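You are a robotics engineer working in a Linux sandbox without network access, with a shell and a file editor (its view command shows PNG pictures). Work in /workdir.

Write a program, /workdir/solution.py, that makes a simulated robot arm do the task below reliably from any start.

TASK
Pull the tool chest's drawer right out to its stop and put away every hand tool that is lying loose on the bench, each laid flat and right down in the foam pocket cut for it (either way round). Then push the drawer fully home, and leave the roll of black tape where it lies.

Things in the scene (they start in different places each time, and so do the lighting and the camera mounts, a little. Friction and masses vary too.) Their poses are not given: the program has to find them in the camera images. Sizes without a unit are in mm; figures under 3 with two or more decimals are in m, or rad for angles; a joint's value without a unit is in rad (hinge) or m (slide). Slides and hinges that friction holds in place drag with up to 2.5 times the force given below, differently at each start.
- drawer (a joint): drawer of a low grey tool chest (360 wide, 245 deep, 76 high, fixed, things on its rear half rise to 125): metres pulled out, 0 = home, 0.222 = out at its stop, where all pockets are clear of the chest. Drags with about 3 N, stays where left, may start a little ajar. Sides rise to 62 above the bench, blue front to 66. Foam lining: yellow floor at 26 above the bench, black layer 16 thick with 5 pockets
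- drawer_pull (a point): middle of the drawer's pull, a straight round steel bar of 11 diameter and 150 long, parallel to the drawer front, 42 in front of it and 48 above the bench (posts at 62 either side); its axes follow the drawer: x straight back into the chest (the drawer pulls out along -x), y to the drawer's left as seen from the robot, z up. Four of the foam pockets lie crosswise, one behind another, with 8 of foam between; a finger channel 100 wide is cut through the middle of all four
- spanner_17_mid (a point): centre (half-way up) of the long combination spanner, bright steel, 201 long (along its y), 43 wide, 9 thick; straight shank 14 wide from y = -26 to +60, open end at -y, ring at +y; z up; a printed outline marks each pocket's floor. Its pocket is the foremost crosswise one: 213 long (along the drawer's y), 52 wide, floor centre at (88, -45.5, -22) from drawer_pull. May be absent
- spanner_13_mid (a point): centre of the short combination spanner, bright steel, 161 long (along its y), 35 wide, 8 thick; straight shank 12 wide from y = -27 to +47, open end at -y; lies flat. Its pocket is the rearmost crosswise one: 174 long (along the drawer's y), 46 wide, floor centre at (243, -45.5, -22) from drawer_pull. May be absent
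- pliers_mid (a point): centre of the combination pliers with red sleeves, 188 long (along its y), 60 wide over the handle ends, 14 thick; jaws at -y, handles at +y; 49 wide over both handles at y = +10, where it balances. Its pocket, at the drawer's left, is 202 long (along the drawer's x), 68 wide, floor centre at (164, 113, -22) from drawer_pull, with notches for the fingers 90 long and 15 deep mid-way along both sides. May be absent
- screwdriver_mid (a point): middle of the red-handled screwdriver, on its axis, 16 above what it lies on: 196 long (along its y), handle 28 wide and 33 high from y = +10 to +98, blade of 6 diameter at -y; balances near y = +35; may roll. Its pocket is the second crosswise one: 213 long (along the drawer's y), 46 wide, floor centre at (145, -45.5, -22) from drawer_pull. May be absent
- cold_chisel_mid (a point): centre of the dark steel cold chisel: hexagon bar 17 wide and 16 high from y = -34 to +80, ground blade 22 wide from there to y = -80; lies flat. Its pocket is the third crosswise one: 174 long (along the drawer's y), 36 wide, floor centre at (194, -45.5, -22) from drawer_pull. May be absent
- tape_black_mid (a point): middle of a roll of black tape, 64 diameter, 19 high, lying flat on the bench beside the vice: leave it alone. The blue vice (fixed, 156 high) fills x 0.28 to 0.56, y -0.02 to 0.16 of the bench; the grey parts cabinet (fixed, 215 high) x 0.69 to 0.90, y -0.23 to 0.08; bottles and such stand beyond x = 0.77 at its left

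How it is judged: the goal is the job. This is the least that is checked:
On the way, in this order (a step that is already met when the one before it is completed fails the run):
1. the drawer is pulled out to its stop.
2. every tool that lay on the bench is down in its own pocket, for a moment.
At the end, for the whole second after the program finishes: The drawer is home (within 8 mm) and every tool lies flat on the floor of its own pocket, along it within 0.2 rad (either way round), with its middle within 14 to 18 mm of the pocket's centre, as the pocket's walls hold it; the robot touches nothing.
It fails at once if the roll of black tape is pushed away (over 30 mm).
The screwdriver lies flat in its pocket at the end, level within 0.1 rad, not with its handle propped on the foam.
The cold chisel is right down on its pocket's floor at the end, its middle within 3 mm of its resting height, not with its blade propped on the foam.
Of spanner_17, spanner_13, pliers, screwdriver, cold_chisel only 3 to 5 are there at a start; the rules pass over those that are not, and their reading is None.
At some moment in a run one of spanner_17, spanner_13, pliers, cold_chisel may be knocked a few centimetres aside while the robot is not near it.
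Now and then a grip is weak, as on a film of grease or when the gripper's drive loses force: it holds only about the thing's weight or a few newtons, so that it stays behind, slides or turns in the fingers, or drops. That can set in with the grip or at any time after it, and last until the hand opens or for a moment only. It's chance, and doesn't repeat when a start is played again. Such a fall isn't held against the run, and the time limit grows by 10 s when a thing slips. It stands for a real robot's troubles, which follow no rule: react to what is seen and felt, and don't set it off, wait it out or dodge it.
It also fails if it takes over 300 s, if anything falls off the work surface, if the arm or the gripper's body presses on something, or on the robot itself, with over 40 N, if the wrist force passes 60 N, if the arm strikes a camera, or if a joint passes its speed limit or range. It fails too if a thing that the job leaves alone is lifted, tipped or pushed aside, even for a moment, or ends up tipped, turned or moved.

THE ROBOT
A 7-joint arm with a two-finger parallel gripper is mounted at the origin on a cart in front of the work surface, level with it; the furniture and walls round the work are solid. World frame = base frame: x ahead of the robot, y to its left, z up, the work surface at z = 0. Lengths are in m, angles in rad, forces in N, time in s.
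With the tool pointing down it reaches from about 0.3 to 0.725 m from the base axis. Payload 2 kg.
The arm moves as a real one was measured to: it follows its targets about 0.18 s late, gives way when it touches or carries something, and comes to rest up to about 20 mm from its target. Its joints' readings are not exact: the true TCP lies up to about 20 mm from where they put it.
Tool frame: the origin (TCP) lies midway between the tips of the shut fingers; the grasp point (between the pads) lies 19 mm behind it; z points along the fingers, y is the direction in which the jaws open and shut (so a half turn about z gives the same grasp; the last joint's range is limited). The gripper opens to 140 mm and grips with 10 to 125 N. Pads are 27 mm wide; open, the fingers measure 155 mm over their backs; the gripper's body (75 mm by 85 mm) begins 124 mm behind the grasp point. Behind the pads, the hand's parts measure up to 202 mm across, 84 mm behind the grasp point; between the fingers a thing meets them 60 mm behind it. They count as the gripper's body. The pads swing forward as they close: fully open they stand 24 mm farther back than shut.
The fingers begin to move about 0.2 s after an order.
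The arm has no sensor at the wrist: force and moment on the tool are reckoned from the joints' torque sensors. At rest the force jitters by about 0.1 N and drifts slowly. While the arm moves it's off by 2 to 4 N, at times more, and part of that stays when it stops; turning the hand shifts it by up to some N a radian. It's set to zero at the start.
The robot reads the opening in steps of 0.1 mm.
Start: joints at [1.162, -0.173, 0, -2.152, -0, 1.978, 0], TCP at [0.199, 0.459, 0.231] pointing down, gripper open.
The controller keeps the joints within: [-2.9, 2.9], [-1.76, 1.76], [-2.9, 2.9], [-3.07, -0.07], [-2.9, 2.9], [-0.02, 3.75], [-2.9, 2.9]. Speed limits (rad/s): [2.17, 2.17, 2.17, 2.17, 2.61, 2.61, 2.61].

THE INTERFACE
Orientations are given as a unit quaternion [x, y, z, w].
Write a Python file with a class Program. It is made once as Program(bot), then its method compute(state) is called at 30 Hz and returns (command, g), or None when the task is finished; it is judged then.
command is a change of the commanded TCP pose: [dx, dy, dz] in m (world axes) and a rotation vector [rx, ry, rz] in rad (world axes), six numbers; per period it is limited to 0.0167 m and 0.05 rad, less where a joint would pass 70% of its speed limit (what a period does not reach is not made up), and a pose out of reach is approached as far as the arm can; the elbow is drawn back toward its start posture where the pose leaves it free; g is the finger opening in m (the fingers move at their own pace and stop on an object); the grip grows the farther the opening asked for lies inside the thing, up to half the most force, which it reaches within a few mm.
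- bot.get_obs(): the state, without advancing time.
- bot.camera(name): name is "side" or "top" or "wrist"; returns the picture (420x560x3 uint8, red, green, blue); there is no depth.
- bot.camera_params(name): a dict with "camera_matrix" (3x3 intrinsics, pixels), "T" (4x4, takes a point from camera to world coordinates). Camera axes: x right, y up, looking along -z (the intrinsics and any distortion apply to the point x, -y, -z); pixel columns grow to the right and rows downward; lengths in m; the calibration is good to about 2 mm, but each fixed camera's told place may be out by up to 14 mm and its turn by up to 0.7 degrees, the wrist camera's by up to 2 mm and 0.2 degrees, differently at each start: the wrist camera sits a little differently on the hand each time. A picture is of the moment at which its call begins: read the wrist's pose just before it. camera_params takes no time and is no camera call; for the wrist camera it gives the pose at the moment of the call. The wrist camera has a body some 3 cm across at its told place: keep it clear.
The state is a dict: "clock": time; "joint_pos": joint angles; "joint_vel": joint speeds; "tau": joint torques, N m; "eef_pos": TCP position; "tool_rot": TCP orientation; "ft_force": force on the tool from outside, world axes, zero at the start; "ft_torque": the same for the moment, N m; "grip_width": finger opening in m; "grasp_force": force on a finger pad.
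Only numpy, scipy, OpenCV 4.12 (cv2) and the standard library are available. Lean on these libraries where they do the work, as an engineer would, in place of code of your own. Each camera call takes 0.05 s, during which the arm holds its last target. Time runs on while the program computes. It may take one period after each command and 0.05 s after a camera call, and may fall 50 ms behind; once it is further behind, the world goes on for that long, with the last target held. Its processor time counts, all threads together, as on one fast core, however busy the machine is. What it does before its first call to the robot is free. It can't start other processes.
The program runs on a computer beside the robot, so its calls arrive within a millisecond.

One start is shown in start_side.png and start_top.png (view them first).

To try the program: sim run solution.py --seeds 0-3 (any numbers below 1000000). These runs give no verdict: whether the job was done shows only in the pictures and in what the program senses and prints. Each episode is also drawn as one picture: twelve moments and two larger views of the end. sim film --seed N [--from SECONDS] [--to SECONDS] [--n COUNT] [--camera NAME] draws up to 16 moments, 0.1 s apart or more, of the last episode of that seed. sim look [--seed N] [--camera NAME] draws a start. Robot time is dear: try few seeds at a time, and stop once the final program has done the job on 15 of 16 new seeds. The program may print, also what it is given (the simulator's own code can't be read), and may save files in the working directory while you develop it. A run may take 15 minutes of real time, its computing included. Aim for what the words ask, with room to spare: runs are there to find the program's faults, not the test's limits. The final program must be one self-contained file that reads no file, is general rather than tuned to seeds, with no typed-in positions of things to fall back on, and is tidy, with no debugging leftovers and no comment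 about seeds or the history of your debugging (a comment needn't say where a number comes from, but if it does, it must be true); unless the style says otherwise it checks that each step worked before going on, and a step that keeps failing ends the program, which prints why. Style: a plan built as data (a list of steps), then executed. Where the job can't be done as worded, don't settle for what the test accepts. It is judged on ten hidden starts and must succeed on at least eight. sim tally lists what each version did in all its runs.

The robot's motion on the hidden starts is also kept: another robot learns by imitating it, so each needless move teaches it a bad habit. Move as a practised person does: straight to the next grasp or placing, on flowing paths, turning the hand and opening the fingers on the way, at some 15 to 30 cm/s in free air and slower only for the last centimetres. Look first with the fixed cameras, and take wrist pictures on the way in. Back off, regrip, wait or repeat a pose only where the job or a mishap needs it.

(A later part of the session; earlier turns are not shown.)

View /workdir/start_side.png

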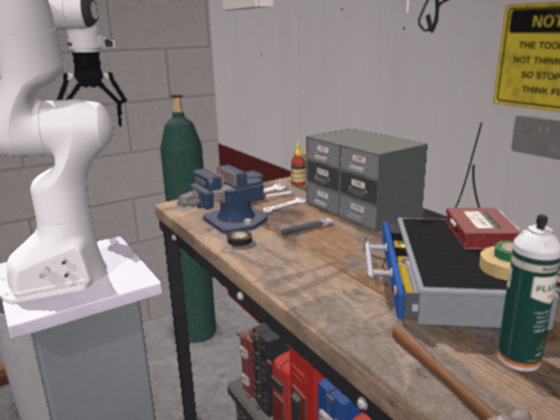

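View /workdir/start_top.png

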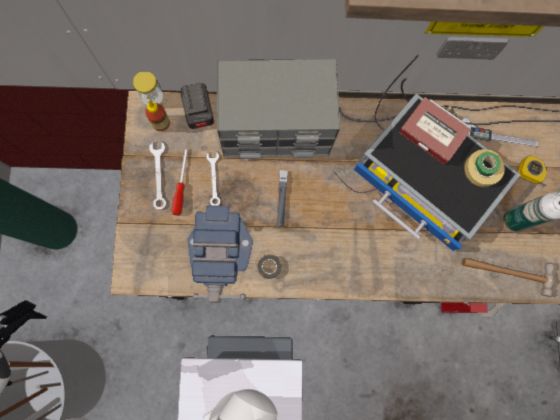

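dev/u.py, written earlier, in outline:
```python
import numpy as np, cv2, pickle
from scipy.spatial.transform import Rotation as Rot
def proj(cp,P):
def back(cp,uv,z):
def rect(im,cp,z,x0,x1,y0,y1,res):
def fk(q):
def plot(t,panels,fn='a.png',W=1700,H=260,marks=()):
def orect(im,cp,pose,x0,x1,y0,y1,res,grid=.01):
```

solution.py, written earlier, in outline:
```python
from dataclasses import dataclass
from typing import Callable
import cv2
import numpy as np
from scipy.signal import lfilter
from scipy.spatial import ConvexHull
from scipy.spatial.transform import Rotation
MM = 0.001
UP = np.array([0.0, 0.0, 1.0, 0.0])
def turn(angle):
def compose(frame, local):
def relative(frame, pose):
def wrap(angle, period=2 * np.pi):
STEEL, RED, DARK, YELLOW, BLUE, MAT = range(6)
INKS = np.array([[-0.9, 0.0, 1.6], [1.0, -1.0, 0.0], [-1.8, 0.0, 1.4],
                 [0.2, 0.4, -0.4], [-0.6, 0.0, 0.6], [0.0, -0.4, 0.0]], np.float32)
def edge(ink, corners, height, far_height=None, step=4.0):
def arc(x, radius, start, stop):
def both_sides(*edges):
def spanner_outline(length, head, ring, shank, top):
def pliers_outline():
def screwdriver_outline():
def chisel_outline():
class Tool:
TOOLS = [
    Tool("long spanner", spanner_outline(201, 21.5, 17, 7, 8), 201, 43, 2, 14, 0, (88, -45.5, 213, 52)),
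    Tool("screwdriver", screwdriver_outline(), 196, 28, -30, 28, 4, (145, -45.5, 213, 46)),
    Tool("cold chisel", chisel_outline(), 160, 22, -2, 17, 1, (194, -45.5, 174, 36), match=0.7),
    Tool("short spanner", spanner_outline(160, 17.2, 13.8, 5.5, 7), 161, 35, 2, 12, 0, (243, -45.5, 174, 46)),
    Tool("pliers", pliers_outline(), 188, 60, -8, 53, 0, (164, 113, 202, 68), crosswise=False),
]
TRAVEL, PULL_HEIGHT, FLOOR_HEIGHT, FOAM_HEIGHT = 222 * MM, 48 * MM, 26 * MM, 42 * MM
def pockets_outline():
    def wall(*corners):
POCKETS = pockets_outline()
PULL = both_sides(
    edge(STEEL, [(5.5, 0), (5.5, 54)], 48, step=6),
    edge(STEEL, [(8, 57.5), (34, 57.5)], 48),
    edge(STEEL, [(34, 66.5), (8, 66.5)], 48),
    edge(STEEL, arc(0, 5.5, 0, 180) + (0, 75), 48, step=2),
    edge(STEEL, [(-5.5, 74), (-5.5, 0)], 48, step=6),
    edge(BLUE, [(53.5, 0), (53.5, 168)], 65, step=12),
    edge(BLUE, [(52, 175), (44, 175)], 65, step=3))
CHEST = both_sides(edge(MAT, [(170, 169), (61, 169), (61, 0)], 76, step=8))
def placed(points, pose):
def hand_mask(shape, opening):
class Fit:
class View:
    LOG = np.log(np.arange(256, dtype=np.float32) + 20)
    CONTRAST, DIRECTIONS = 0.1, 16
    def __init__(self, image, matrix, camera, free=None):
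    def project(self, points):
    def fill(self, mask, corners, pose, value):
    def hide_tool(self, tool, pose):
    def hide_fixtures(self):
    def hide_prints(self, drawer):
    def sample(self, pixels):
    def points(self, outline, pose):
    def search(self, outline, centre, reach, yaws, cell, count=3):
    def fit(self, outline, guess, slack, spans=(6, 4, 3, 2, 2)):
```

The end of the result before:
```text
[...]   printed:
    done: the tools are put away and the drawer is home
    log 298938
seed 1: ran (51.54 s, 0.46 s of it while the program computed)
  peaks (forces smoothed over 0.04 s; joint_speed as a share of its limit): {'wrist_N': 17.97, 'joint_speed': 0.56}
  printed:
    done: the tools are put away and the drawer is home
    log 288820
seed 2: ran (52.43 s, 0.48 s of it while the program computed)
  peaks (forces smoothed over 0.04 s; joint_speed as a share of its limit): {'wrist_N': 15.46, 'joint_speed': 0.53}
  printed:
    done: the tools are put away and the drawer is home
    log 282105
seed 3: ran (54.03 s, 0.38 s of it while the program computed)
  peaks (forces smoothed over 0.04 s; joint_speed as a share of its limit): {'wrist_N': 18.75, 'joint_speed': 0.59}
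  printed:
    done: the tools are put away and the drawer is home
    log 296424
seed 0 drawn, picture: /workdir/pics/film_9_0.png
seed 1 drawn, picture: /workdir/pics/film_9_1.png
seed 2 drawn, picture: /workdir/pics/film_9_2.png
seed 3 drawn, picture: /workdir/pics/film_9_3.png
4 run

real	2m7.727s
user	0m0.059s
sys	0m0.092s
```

```bash
cd /workdir/dev; cat > ends.py <<'E'
from u import *
import sys
I=[]
for s in sys.argv[1:]:
    L=pickle.load(open(f'/workdir/dev/logs/s{s}.pkl','rb'))
    ns=sorted({f['n'] for f in L['fits'] if f['name']=='pull'})
    late=[n for n in ns if L['ims'][n][0]>15]
    ims=[L['ims'][0][1][90:310,90:560],L['ims'][late[0] if late else -1][1],L['top'][90:310,90:560]]
    a=cv2.resize(np.vstack([ims[0],ims[2]]),(448,420));im=np.hstack([a,ims[1]])[...,::-1].copy();cv2.putText(im,s,(5,25),0,.9,(0,255,255),2);I.append(im)
I+=[I[0]*0]*(len(I)%2);cv2.imwrite('/workdir/dev/c.png',np.vstack([np.hstack(I[j:j+2]) for j in range(0,len(I),2)]))
E
python3 ends.py 0 1 2 3; python3 rep.py 0 | cut -c1-120;  python3 rep.py 3 | cut -c1-120
```

View /workdir/dev/c.png

View /workdir/dev/b.png

```text
  0.0 # 0 pull          0.99 [ 543.8 -413.8    0. ] [-0.719 -0.    -0.   ] d [  3.8 -13.8   0. ] 54ms
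  0.0 # 0 chest         0.86 [ 564.1 -429.7   -0. ] [-0.717  0.     0.   ] d [ 20.3 -15.9  -0. ] 11ms
  0.0 # 0 long spanner  0.73 [646.3  94.7   0. ] [0.094 0.    0.   ] d [106.3  54.7   0. ] 56ms
  0.0 # 0 screwdriver   0.50 [ 618.9 -104.4   -0. ] [ 0.071 -0.    -0.   ] d [  78.9 -144.4   -0. ] 67ms
  0.0 # 0 cold chisel   0.99 [670.4 248.9   0. ] [-0.036 -0.     0.   ] d [130.4 208.9   0. ] 75ms
  0.0 # 0 short spanner 0.98 [429.1 275.2   0. ] [-0.123 -0.     0.   ] d [-110.9  235.2    0. ] 81ms
  0.0 # 0 pliers        0.99 [598.5 -94.6   0. ] [-0.002 -0.    -0.   ] d [  58.5 -134.6    0. ] 63ms
  0.0 # 0 screwdriver   0.22 [585.3  94.9   0. ] [-0.063 -0.     0.   ] d [45.3 54.9  0. ] 76ms
  0.0 # 0 screwdriver   0.18 [441.5 -10.7  -0. ] [0.26 0.   0.  ] d [-98.5 -50.7  -0. ] 76ms
  4.5 # 1 pull          1.00 [ 539.7 -424.8    8.8] [-0.716 -0.008  0.001] d [ -4.1 -10.9   8.8] 19ms
  4.5 # 1 chest         1.00 [ 564.8 -439.8   -0. ] [-0.712 -0.    -0.   ] d [10.5 -1.7 -0. ] 8ms
  4.8 # 2 pull          0.99 [ 535.5 -422.2    1.6] [-0.719 -0.001 -0.013] d [ 0.6 -1.   1.6] 15ms
  4.8 # 2 chest         1.00 [ 541.3 -454.     0. ] [-0.712  0.    -0.   ] d [-20.6  -9.4   0. ] 8ms
  8.8 # 3 pull          0.96 [ 389.4 -288.2   -1.3] [-0.71  -0.001  0.005] d [ 2.9  3.6 -1.3] 18ms
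  8.8 # 3 chest         0.00 [ 538.2 -454.4    0. ] [-0.709  0.     0.   ] d [-21. -21.   0.] 4ms
  8.8 # 4 pliers        0.99 [592.5 -98.1   0. ] [-0.002 -0.    -0.   ] d [ 0.2 -0.   0. ] 20ms
  9.5 # 5 pockets       0.79 [ 388.4 -292.2   -2.8] [-0.706 -0.028 -0.005] d [-1.4 -4.1 -2.8] 19ms
 10.4 # 6 pliers        0.85 [ 590.8 -102.     0. ] [-0.003 -0.     0.   ] d [-1.7 -3.9  0. ] 12ms
 10.8 # 7 pliers        0.77 [ 592.4 -100.4    0. ] [-0.009 -0.    -0.   ] d [1.6 1.6 0. ] 12ms
 13.6 # 8 pockets       0.82 [ 387.7 -288.9   -4.3] [-0.719 -0.024 -0.009] d [ 0.8 -1.9 -4.3] 19ms
 13.6 # 8 pliers        0.69 [6.7 0.4 0.5] [ 0.004  0.018 -0.003] d [-0.2  0.4  1.7] 16ms
 13.9 # 9 pockets       0.79 [ 388.1 -285.7   -2.9] [-0.727 -0.017  0.006] d [ 1.9 -0.8 -2.9] 16ms
 13.9 # 9 pliers        0.68 [ 6.5 -0.1  0.4] [-0.005  0.049 -0.002] d [-0.2 -0.5  1.6] 16ms
 15.2 #10 pliers        0.65 [ 586.3 -307.3   28.1] [-0.734  0.063  0.001] d [ 0.9 -0.   2.1] 12ms
 15.2 #11 long spanner  0.73 [640.   91.1   0. ] [0.094 0.    0.   ] d [-0. -0.  0.] 20ms
 17.4 #12 long spanner  0.98 [638.6  88.5   0. ] [0.083 0.    0.   ] d [-1.4 -2.7  0. ] 15ms
 17.7 #13 long spanner  0.86 [639.   90.8  -0. ] [0.092 0.    0.   ] d [ 0.4  2.3 -0. ] 15ms
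 22.2 #14 pockets       0.84 [ 388.5 -284.2   -4.7] [-0.722 -0.019  0.005] d [ 1.2  0.2 -4.7] 21ms
 22.2 #14 long spanner  0.69 [-1.3  1.5 -0.2] [0.017 0.039 0.   ] d [1.3 1.5 0.1] 13ms
 22.6 #15 pockets       0.92 [ 387.3 -285.1   -4.4] [-0.715 -0.021  0.009] d [ 0.  -1.6 -4.4] 23ms
 22.6 #15 long spanner  0.83 [-1.5 -0.9 -0.3] [-0.012  0.023 -0.   ] d [-0.2 -2.4 -0.1] 12ms
 23.8 #16 long spanner  0.85 [ 421.9 -374.1   24. ] [ 0.863  0.042 -0.003] d [-0.5  1.  -2. ] 11ms
 23.8 #17 cold chisel   0.99 [664.2 245.3   0. ] [-0.035 -0.     0.   ] d [ 0.  -0.1  0. ] 19ms
 26.9 #18 cold chisel   0.99 [658.5 242.1   0. ] [-0.036  0.     0.   ] d [-5.7 -3.3  0. ] 11ms
 27.3 #19 cold chisel   0.92 [659.9 243.6   0. ] [-0.04 -0.   -0.  ] d [1.4 1.6 0. ] 11ms
 32.1 #20 pockets       0.94 [ 387.  -280.6    3.4] [-0.724  0.007 -0.002] d [0.5 3.2 3.4] 20ms
 32.1 #20 cold chisel   0.96 [ 1.4  0.2 -0.7] [-0.004  0.117 -0.   ] d [-0.3  0.2  0.4] 12ms
 32.4 #21 pockets       0.98 [ 386.1 -285.6    1.6] [-0.716 -0.002  0.002] d [ 0.5 -1.9  1.6] 16ms
 32.4 #21 cold chisel   1.00 [ 0.2 -0.  -0.5] [-0.008  0.137 -0.   ] d [-1.2 -0.2  0.6] 12ms
 33.7 #22 cold chisel   0.84 [ 504.  -446.1   31.5] [ 0.862  0.077 -0.004] d [-1.4  0.1  5.5] 12ms
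 33.7 #23 short spanner 0.98 [422.9 271.7   0. ] [-0.123 -0.     0.   ] d [ 0. -0.  0.] 24ms
 37.1 #24 short spanner 0.99 [419.  269.4   0. ] [-0.12  0.    0.  ] d [-3.9 -2.3  0. ] 12ms
 37.5 #25 short spanner 0.92 [420.4 270.5   0. ] [-0.117  0.     0.   ] d [1.4 1.1 0. ] 12ms
 42.5 #26 pockets       0.91 [ 386.3 -282.7    3.4] [-0.718  0.01  -0.   ] d [-0.5  2.7  3.4] 24ms
 42.5 #26 short spanner 0.88 [-1.7  2.2  0.6] [0.033 0.002 0.   ] d [1.5 2.2 0.1] 12ms
 42.8 #27 pockets       0.91 [ 386.2 -286.2    3.6] [-0.715  0.024 -0.008] d [-0.4 -1.   3.6] 23ms
 42.8 #27 short spanner 0.87 [-1.5 -0.6  0.3] [-0.008 -0.033  0.   ] d [ 0.2 -2.8 -0.1] 12ms
 44.1 #28 short spanner 0.86 [ 542.  -479.2   23.3] [0.869 0.013 0.006] d [-1.2  0.9 -2.7] 14ms
 45.5 #29 pull          1.00 [ 389.4 -288.6    0.4] [-0.715  0.007 -0.004] d [ 1.6 -2.3  0.4] 16ms
 45.5 #29 chest         0.00 [ 535. -455.    0.] [-0.717  0.     0.   ] d [-21. -21.   0.] 4ms
 46.0 #30 pull          0.98 [ 387.8 -286.7    0.7] [-0.717  0.    -0.   ] d [0.  0.6 0.7] 19ms
 46.0 #30 chest         0.00 [ 535.2 -454.4    0. ] [-0.717  0.     0.   ] d [-21. -21.   0.] 7ms
 49.9 #31 pull          0.91 [ 555.2 -432.2   -3.5] [-0.716 -0.004 -0.007] d [ 0.5 -0.1 -3.5] 20ms
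 49.9 #31 chest         0.76 [ 566.2 -418.5    0. ] [-0.714  0.    -0.   ] d [ 9.6 14.5  0. ] 8ms
cal [ 0.0003  0.011   0.0016 -0.0007  0.0165 -0.0149 -0.0106  0.0011  0.0001  0.0003 -0.0001  0.0004  0.0007] out -0.000
  0.0 # 0 pull          0.98 [ 545.8 -440.3    0. ] [-0.636 -0.    -0.   ] d [  5.8 -40.3   0. ] 52ms
  0.0 # 0 chest         0.98 [ 549.5 -442.9   -0. ] [-0.635  0.     0.   ] d [ 3.7 -2.6 -0. ] 8ms
  0.0 # 0 long spanner  0.55 [643.5 248.4  -0. ] [-3.121 -0.    -0.   ] d [103.5 208.4  -0. ] 61ms
  0.0 # 0 screwdriver   0.99 [586.2 -97.1  -0. ] [ 0.047 -0.     0.   ] d [  46.2 -137.1   -0. ] 72ms
  0.0 # 0 cold chisel   1.00 [425.9 259.8   0. ] [ 0.025 -0.     0.   ] d [-114.1  219.8    0. ] 72ms
  0.0 # 0 short spanner 0.98 [659.1 249.    0. ] [ 0.019 -0.     0.   ] d [119.1 209.    0. ] 84ms
  0.0 # 0 pliers        0.99 [637.4  80.7   0. ] [ 0.039 -0.     0.   ] d [97.4 40.7  0. ] 62ms
  0.0 # 0 long spanner  0.22 [720.7 167.8   0. ] [-1.588  0.     0.   ] d [180.7 127.8   0. ] 65ms
  4.4 # 1 pull          0.99 [ 542.4 -441.4    8.9] [-0.652 -0.001 -0.015] d [-3.4 -1.1  8.9] 20ms
  4.4 # 1 chest         1.00 [ 552.7 -438.3    0. ] [-0.647  0.    -0.   ] d [10.4  2.   0. ] 9ms
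  4.8 # 2 pull          0.99 [ 539.4 -437.7    1.8] [-0.652  0.006 -0.01 ] d [ 0.7 -0.2  1.8] 20ms
  4.8 # 2 chest         1.00 [ 536.7 -447.3   -0. ] [-0.648 -0.    -0.   ] d [-12.5  -2.7  -0. ] 8ms
  9.0 # 3 pull          0.90 [ 367.9 -301.7   -1.2] [-0.641  0.005  0.008] d [ 2.5  3.5 -1.2] 19ms
  9.0 # 3 chest         0.00 [ 525.5 -455.4    0. ] [-0.641  0.     0.   ] d [-21. -21.   0.] 8ms
  9.0 # 4 screwdriver   0.99 [584.1 -87.5   0. ] [ 0.044 -0.     0.   ] d [0.1 0.3 0. ] 20ms
  9.7 # 5 pockets       0.77 [ 368.9 -306.    -3.4] [-0.644 -0.037 -0.017] d [ 0.3 -4.1 -3.4] 20ms
 10.7 # 6 screwdriver   0.98 [582.6 -95.5   0. ] [ 0.027 -0.     0.   ] d [-1.5 -7.9  0. ] 12ms
 11.0 # 7 screwdriver   0.97 [584.7 -94.3   0. ] [ 0.027 -0.    -0.   ] d [2.1 1.2 0. ] 12ms
 14.3 # 8 pockets       0.95 [ 366.  -300.4   -2.7] [-0.66  -0.014  0.006] d [ 1.3  1.5 -2.7] 20ms
 14.3 # 8 screwdriver   0.95 [30.7 -0.3 -5.3] [-0.001 -0.019 -0.   ] d [ 1.7 -0.3 -0.5] 16ms
 14.7 # 9 pockets       0.97 [ 363.  -303.5   -3. ] [-0.659 -0.018  0.005] d [ 0.5 -1.6 -3. ] 30ms
 14.7 # 9 screwdriver   0.94 [30.8 -0.2 -5.1] [ 0.    -0.019 -0.   ] d [ 0.   0.1 -0.4] 12ms
 15.9 #10 screwdriver   0.97 [ 448.8 -426.9   24.8] [ 0.913 -0.005 -0.002] d [ 0.1 -0.9 -1.2] 15ms
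 15.9 #11 pliers        0.99 [635.2  90.    0. ] [ 0.039 -0.     0.   ] d [-0.  0.  0.] 19ms
 18.8 #12 pliers        0.85 [636.6  75.8   0. ] [ 0.02 -0.    0.  ] d [  1.4 -14.2   0. ] 13ms
 19.2 #13 pliers        0.75 [637.1  77.8   0. ] [ 0.017 -0.    -0.   ] d [0.5 2.  0. ] 12ms
 23.4 #14 pockets       0.80 [ 361.4 -305.    -3.2] [-0.649 -0.023 -0.008] d [-0.2 -2.5 -3.2] 16ms
 23.4 #14 pliers        0.66 [ 6.6 -0.1 -0.2] [ 0.007  0.055 -0.001] d [-0.1 -0.1  1. ] 8ms
 23.7 #15 pockets       0.79 [ 361.9 -303.3   -0.9] [-0.658 -0.016 -0.009] d [ 0.9 -1.3 -0.9] 19ms
 23.7 #15 pliers        0.66 [ 6.3  0.  -0.4] [ 0.004  0.059 -0.001] d [-0.3  0.1  0.8] 12ms
 24.9 #16 pliers        0.63 [ 562.7 -309.3   28. ] [-0.649  0.048 -0.005] d [ 0.4 -0.2  2. ] 12ms
 24.9 #17 short spanner 0.98 [657.  258.3   0. ] [ 0.019 -0.     0.   ] d [0. 0. 0.] 22ms
 27.7 #18 short spanner 0.98 [659.8 246.    0. ] [0.004 0.    0.   ] d [  2.9 -12.3  -0. ] 15ms
 28.0 #19 short spanner 0.93 [660.5 248.5  -0. ] [0.009 0.    0.   ] d [ 0.7  2.5 -0. ] 12ms
 33.1 #20 pockets       0.92 [ 361.2 -298.9    3.4] [-0.655  0.011 -0.002] d [-1.1  2.2  3.4] 16ms
 33.1 #20 short spanner 0.85 [-1.4 -0.8 -0.7] [-0.004 -0.097  0.   ] d [ 1.3 -0.8 -0.2] 12ms
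 33.4 #21 pockets       0.93 [ 362.8 -301.9    3.6] [-0.652  0.021 -0.01 ] d [ 0.3 -1.4  3.6] 24ms
 33.4 #21 short spanner 0.81 [-1.7  1.  -0.6] [ 0.026 -0.087  0.   ] d [-0.4  1.8 -0.2] 12ms
 34.6 #22 short spanner 0.80 [ 534.7 -486.3   22.3] [ 0.9   -0.02   0.006] d [-0.2 -2.8 -3.7] 12ms
 34.6 #23 cold chisel   1.00 [423.7 269.2   0. ] [ 0.025 -0.     0.   ] d [-0.1  0.   0. ] 23ms
 38.2 #24 cold chisel   0.15 [455.7 268.1   0. ] [-0.03 -0.   -0.  ] d [32. -1. -0.] 14ms
 38.2 #24 cold chisel   0.96 [404.9 346.3   0. ] [ 0.467 -0.     0.   ] d [-18.8  77.2   0. ] 18ms
 39.2 #25 cold chisel   0.97 [405.5 345.1   0. ] [ 0.452  0.    -0.   ] d [ 0.6 -1.2  0. ] 12ms
 44.3 #26 pockets       0.94 [ 365.2 -300.8    0.7] [-0.649 -0.004  0.002] d [-0.1  0.6  0.7] 20ms
 44.3 #26 cold chisel   0.91 [ 0.1 -0.8 -0.6] [-0.014  0.112 -0.   ] d [ 0.4 -0.8  0.4] 12ms
 44.7 #27 pockets       0.95 [ 365.7 -302.4    0. ] [-0.647 -0.005 -0.001] d [ 0.4 -1.5  0. ] 20ms
 44.7 #27 cold chisel   0.96 [ 0.6 -0.7 -0.6] [-0.01  0.08 -0.  ] d [0.5 0.1 0.4] 16ms
 45.9 #28 cold chisel   0.90 [ 493.9 -454.8   30.2] [ 0.934  0.113 -0.005] d [-1.7 -0.7  4.2] 16ms
 47.2 #29 pull          1.00 [ 366.9 -302.3   -2. ] [-0.648  0.023 -0.001] d [ 0.7 -0.6 -2. ] 16ms
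 47.2 #29 chest         0.00 [ 522.3 -457.1    0. ] [-0.648  0.     0.   ] d [-21. -21.   0.] 8ms
 47.6 #30 pull          0.92 [ 366.8 -300.6   -0.3] [-0.648  0.002  0.004] d [ 0.4  1.6 -0.3] 16ms
 47.6 #30 chest         0.00 [ 523.1 -455.8    0. ] [-0.648  0.     0.   ] d [-21. -21.   0.] 8ms
 51.7 #31 pull          0.94 [ 544.2 -433.6   -2.6] [-0.645 -0.007  0.014] d [ 0.7  0.7 -2.6] 15ms
 51.7 #31 chest         0.75 [ 538.6 -439.9   -0. ] [-0.646 -0.     0.   ] d [-6.1 -5.9 -0. ] 7ms
cal [ 0.0002  0.0116  0.0018 -0.0009  0.016  -0.0118 -0.0123  0.0011  0.0001  0.0003 -0.0001  0.0001  0.0005] out -0.000
```

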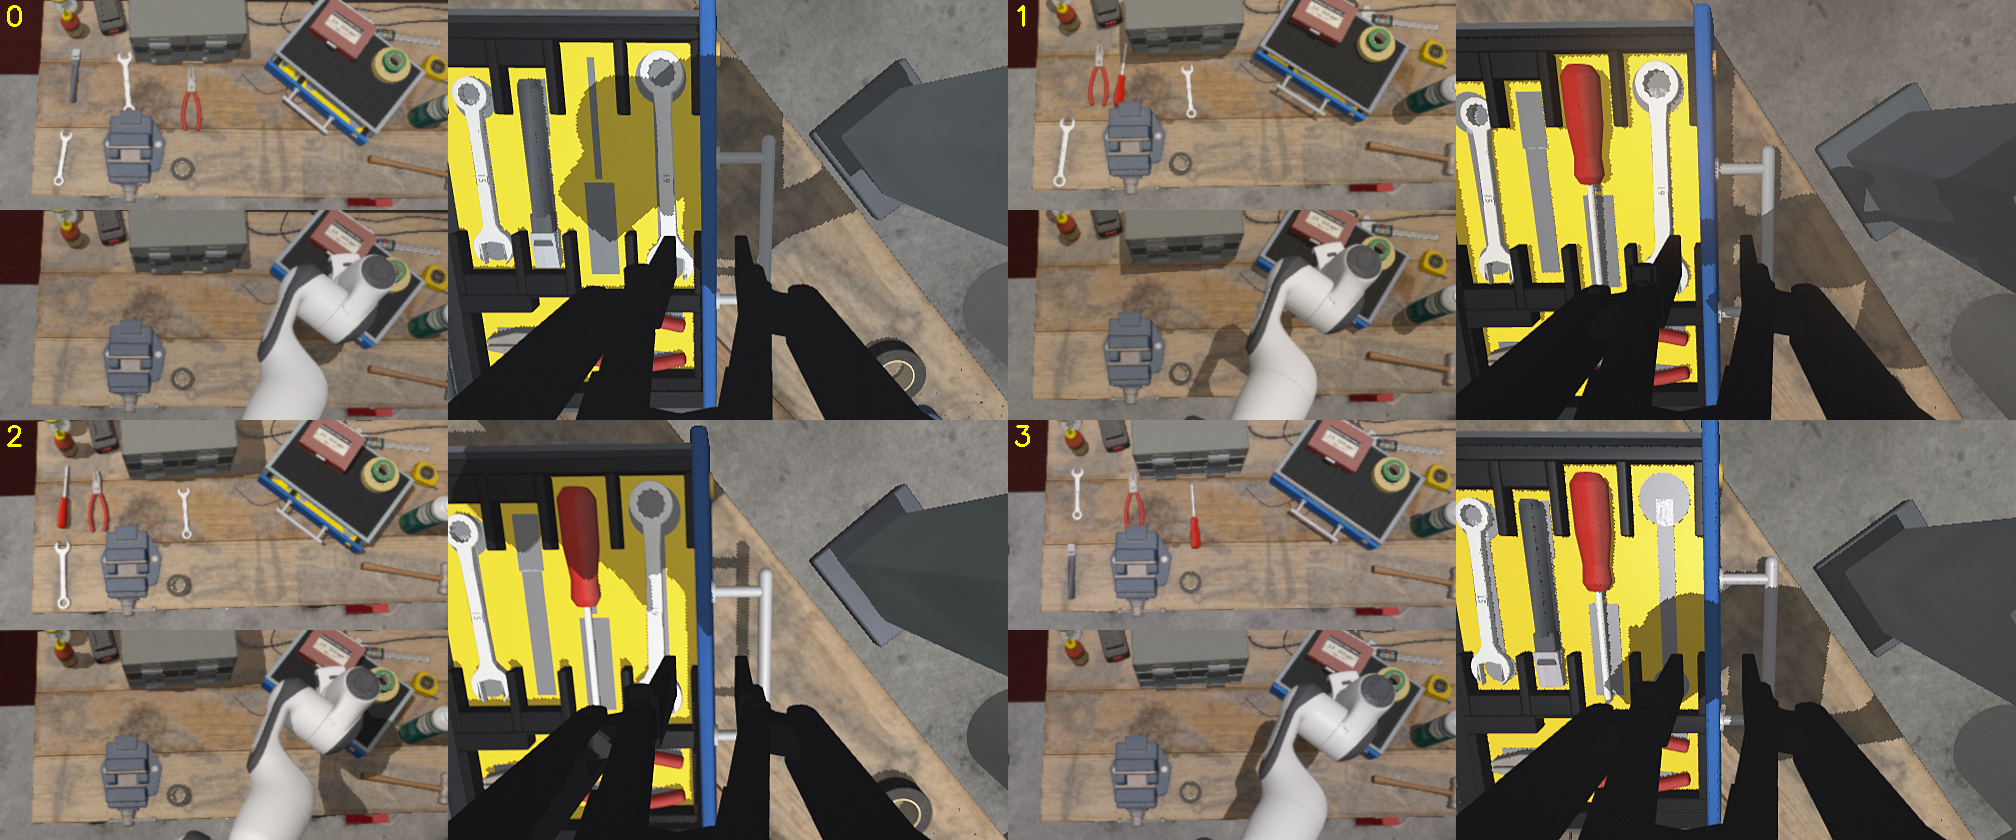

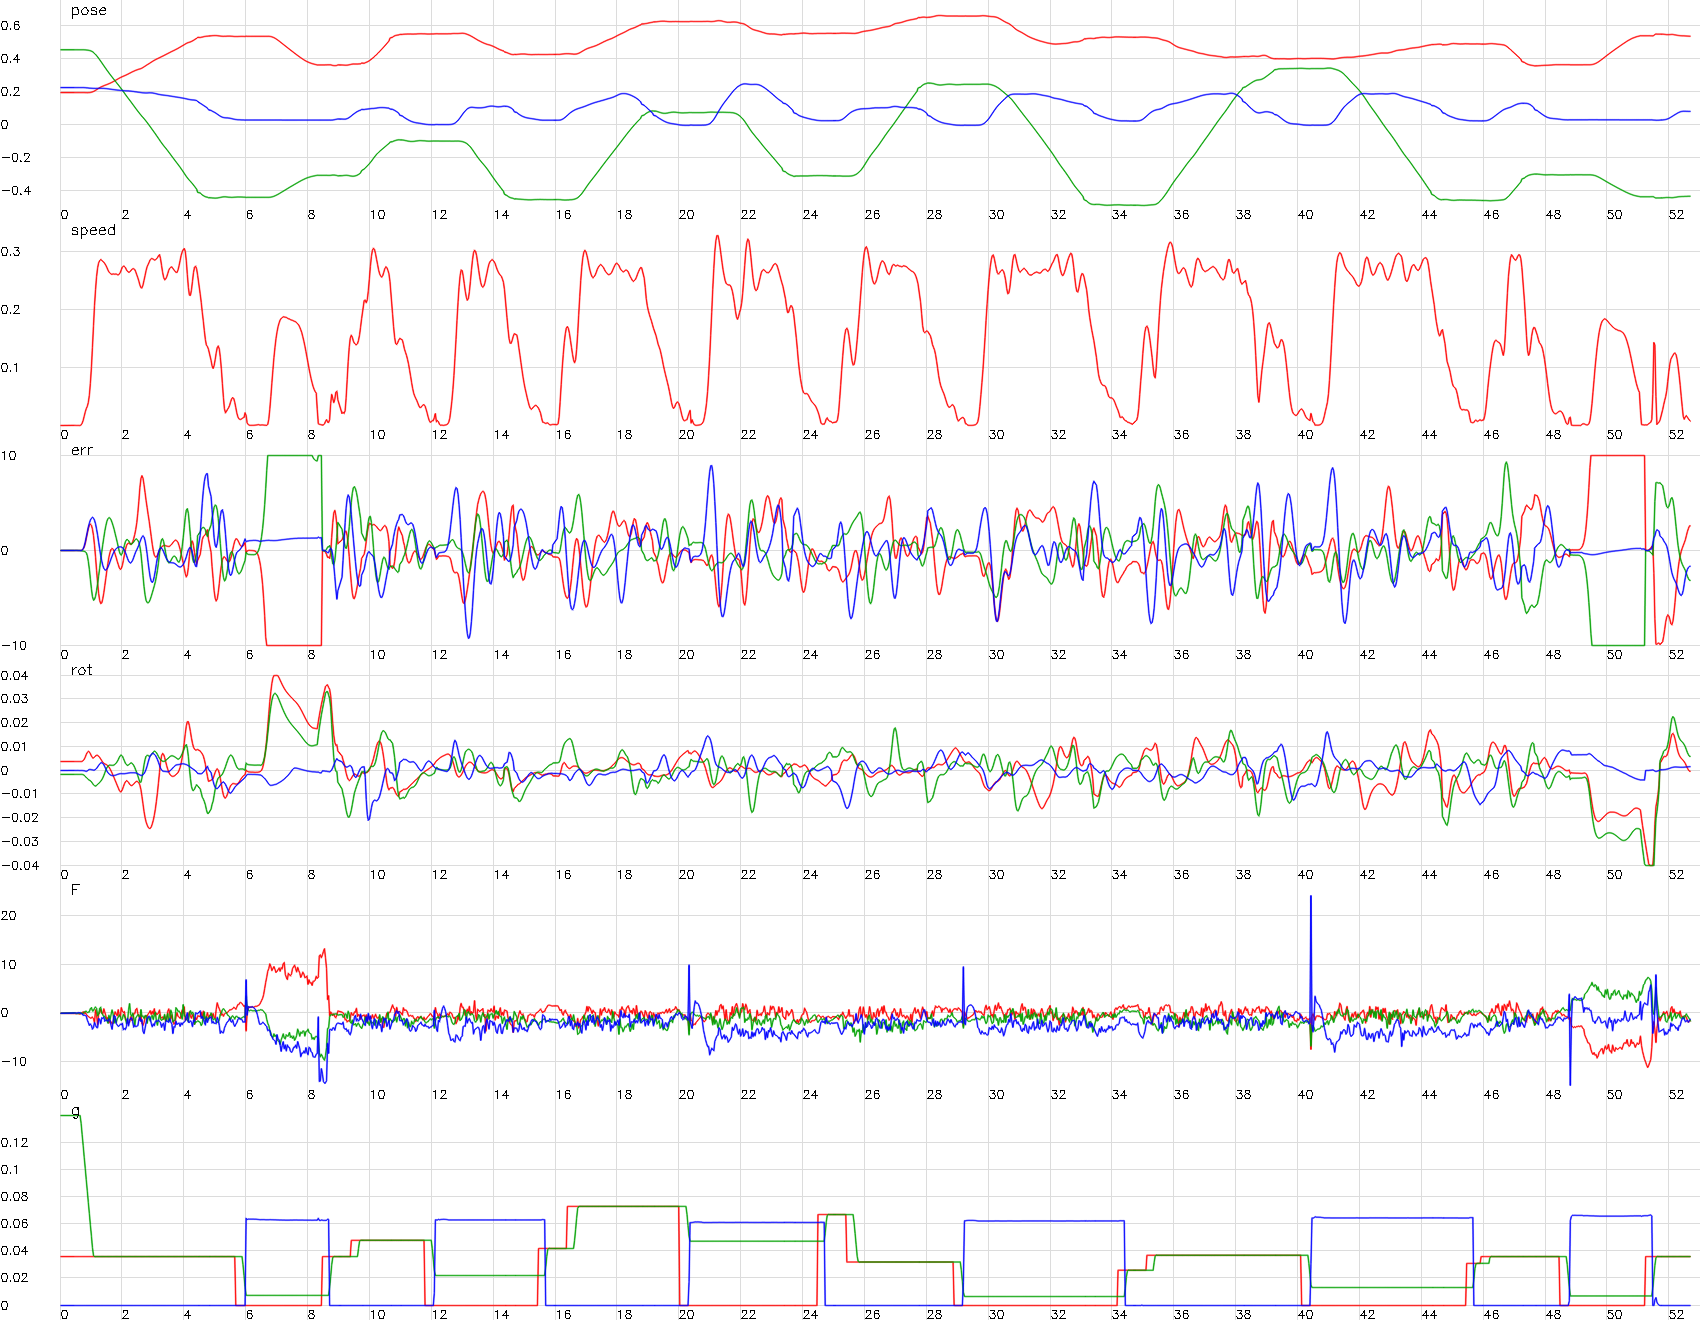

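```bash
cd /workdir/dev; cat > ba3.py <<'E'
import os; os.environ['OPENBLAS_NUM_THREADS']='1'
from u import *
import sys;sys.path.insert(0,'..')
import solution as S
from scipy.optimize import least_squares
d=pickle.load(open('s0.pkl','rb'));X=np.linalg.inv(fk(d['st']['joint_pos']))@d['wrist'][1]['T']
OL={T.name:T.outline for T in S.TOOLS};OL.update(pull=S.PULL,pockets=S.POCKETS)
def measure(v,ol,pose):
    pts=v.points(ol,pose);ah=pts+.001*np.c_[-ol[:,5],ol[:,4],0*ol[:,0]]
    px=v.project(S.placed(pts,pose));t=v.project(S.placed(ah,pose))-px;n=t[:,::-1]*[-1,1]/np.linalg.norm(t,axis=1,keepdims=True)
    st=np.arange(-4,4.1,.25);c,f=v.sample(px[:,None]+st[:,None]*n[:,None]);sh=np.einsum('psc,pc->ps',c,S.INKS[ol[:,6].astype(int)])
    d=sh[:,:-8]-sh[:,8:];b=d.argmax(1);ok=f.all(1)&(d.max(1)>.15)&(b>0)&(b<d.shape[1]-1)
    return pts[ok],(px+st[4:-4][b][:,None]*n)[ok],n[ok],ok
def go(s):
    L=pickle.load(open(f'logs/s{s}.pkl','rb'));obs=[];init={}
    for f in L['fits']:
        t,im,K,T,free=L['ims'][f['n']]
        if K[0,0]>400 or f['name']=='chest' or f['score']<.6 or f['cam'].shape[0]==3: continue
        if f['name'] not in('pull','pockets') and f['slack'][0]>.001: continue
        st=min(L['log'],key=lambda l:abs(l[0]['clock']-t))[0];key=f['name']
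        if key in('pull','pockets'): key='open' if f['pose'][0]<.46 else 'shut%d'%(t>20)
        obs.append((key,st,K,*measure(S.View(im,K,T,free),OL[f['name']],f['pose']),f['name']));init[key]=f['pose'][[0,1,3]]
    names=list(init)
    def res(x,mode,parts=False):
        o=[]
        for key,st,K,pts,px,n,ok,_ in obs:
            D=np.eye(4);D[:3,:3]=Rot.from_rotvec(x[7:10]).as_matrix();D[:3,3]=x[10:13];p=x[15+3*names.index(key):][:3];W=S.placed(pts,np.r_[p[:2],0,p[2],0,0]);q=st['joint_pos']+x[:7]
            a,b=[proj({'T':fk(q+dt*st['joint_vel'])@X@D,'camera_matrix':K},W) for dt in(0,.01)]
            o.append(((a+(b-a)*((x[13]+x[14]*(px[:,1:]/420-.5))/.01)-px)*n).sum(1))
        return o if parts else np.r_[np.concatenate(o),x[:15]/np.r_[[.02]*7,[.003]*3,[.002]*3,mode]]
    out=''
    for mode in([1e-6]*2,[1,1e-6],[1,1]):
        r=least_squares(res,np.r_[np.zeros(15),np.concatenate([init[n] for n in names])],args=(mode,),loss='soft_l1',f_scale=.7,x_scale=.01);out+=f'{s} {r.cost:.0f} {r.x[:7]} lag {r.x[13:15]}\n'
    R={}
    for o,e in zip(obs,res(r.x,mode,True)):
        if o[7] not in('pull','pockets'):
            full=np.full(len(o[6]),np.nan);full[o[6]]=-e*(o[1]['eef_pos'][2]+.22)/378*1000;R.setdefault(o[7],[]).append(full)
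    return out,R
from multiprocessing import Pool
A=Pool(4).map(go,[0,1,2,3]);print(''.join(a[0] for a in A))
import warnings;warnings.simplefilter('ignore')
for n in('pliers','cold chisel'):
    m=np.nanmedian(np.vstack([r for a in A for r in a[1].get(n,[])]),0);h=len(m)//2;print(n);print(' '.join(f'({p[0]*1000:.0f},{p[1]*1000:.0f}):{e:.1f}' for p,e in zip(OL[n][:h],(m[:h]+m[h:])/2)))
E
time python3 ba3.py
```

```text
0 314 [ 0.      0.0077  0.0088 -0.0034  0.02   -0.0123 -0.0149] lag [0. 0.]
0 313 [ 0.      0.0074  0.0092 -0.0034  0.0199 -0.0125 -0.0148] lag [0.0004 0.    ]
0 311 [-0.      0.0076  0.0087 -0.0034  0.0198 -0.0127 -0.0148] lag [0.0006 0.0019]
1 352 [ 0.      0.0059  0.0085 -0.0043  0.0205 -0.0107 -0.0167] lag [0. 0.]
1 351 [-0.      0.0057  0.0084 -0.0041  0.0203 -0.011  -0.0163] lag [0.0003 0.    ]
1 349 [ 0.      0.0058  0.0078 -0.0046  0.02   -0.0111 -0.0162] lag [0.0007 0.0027]
2 496 [ 0.      0.0042  0.0088 -0.001   0.0191 -0.0148 -0.0159] lag [-0.  0.]
2 415 [ 0.      0.0058  0.0106 -0.0018  0.0219 -0.0122 -0.0206] lag [-0.0039  0.    ]
2 403 [ 0.      0.006   0.0088 -0.0022  0.021  -0.0129 -0.02  ] lag [-0.0032  0.0067]
3 276 [-0.      0.0071  0.0109 -0.0031  0.0202 -0.0112 -0.0166] lag [0. 0.]
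3 275 [-0.      0.0072  0.0112 -0.0031  0.02   -0.0116 -0.0164] lag [0.0004 0.    ]
3 270 [-0.      0.0074  0.0105 -0.0032  0.0197 -0.0118 -0.0161] lag [0.0008 0.0035]

pliers
(93,3):0.2 (90,5):0.9 (87,6):0.7 (83,7):0.5 (79,9):0.3 (76,10):0.4 (72,10):0.3 (68,11):0.3 (64,12):0.3 (60,12):0.2 (56,12):0.1 (52,12):-0.0 (48,12):-0.1 (45,12):-0.1 (41,12):-0.2 (37,12):-0.2 (33,11):0.1 (29,11):0.1 (25,11):0.3 (17,14):1.8 (12,17):1.6 (6,19):1.4 (1,21):0.9 (-5,23):0.8 (-11,24):1.0 (-17,25):1.0 (-23,27):0.5 (-29,28):0.7 (-35,28):0.9 (-41,29):1.0 (-47,29):0.9 (-53,29):1.1 (-59,28):1.4 (-65,28):1.2 (-71,27):1.0 (-76,26):1.1 (-82,25):1.1 (-88,23):1.0 (-92,20):1.6 (-93,18):0.9 (-93,16):0.1 (-93,14):-1.2 (-88,12):0.4 (-82,13):0.3 (-76,15):0.2 (-70,16):0.1 (-64,17):-0.3 (-58,17):-0.6 (-52,18):-0.4 (-46,18):-0.2 (-40,17):-0.2 (-34,17):-0.0 (-28,16):0.3 (-22,15):0.3 (-16,14):0.1 (-10,13):0.0 (-4,11):0.4 (2,9):0.5 (8,7):0.3 (13,5):0.3 (21,5):-0.4 (21,7):-0.2 (21,8):0.1 (22,10):-0.1
cold chisel
(80,1):0.6 (80,3):0.4 (80,6):0.6 (80,8):0.4 (76,11):0.1 (72,11):0.2 (68,10):0.2 (64,10):0.3 (59,10):0.3 (55,10):0.5 (51,10):0.4 (46,6):-0.0 (46,4):-0.2 (46,3):0.2 (46,1):0.1 (30,9):0.5 (26,9):0.4 (22,9):0.3 (18,9):0.5 (14,9):0.5 (10,9):0.6 (6,9):0.4 (2,9):0.3 (-2,9):0.5 (-6,9):0.3 (-10,9):0.5 (-14,9):0.4 (-18,9):0.5 (-22,9):0.4 (-25,9):0.4 (-29,9):0.3 (-33,9):0.3 (-37,9):0.4 (-41,9):0.3 (-45,9):0.4 (-49,9):0.3 (-53,9):0.4 (-57,9):0.3 (-61,9):0.4 (-65,9):0.5 (-69,9):0.5 (-73,9):0.4 (-80,5):0.0 (-80,4):0.0 (-80,3):0.4 (-80,2):0.2 (-80,1):0.3

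real	0m11.057s
user	0m33.962s
sys	0m0.345s
```

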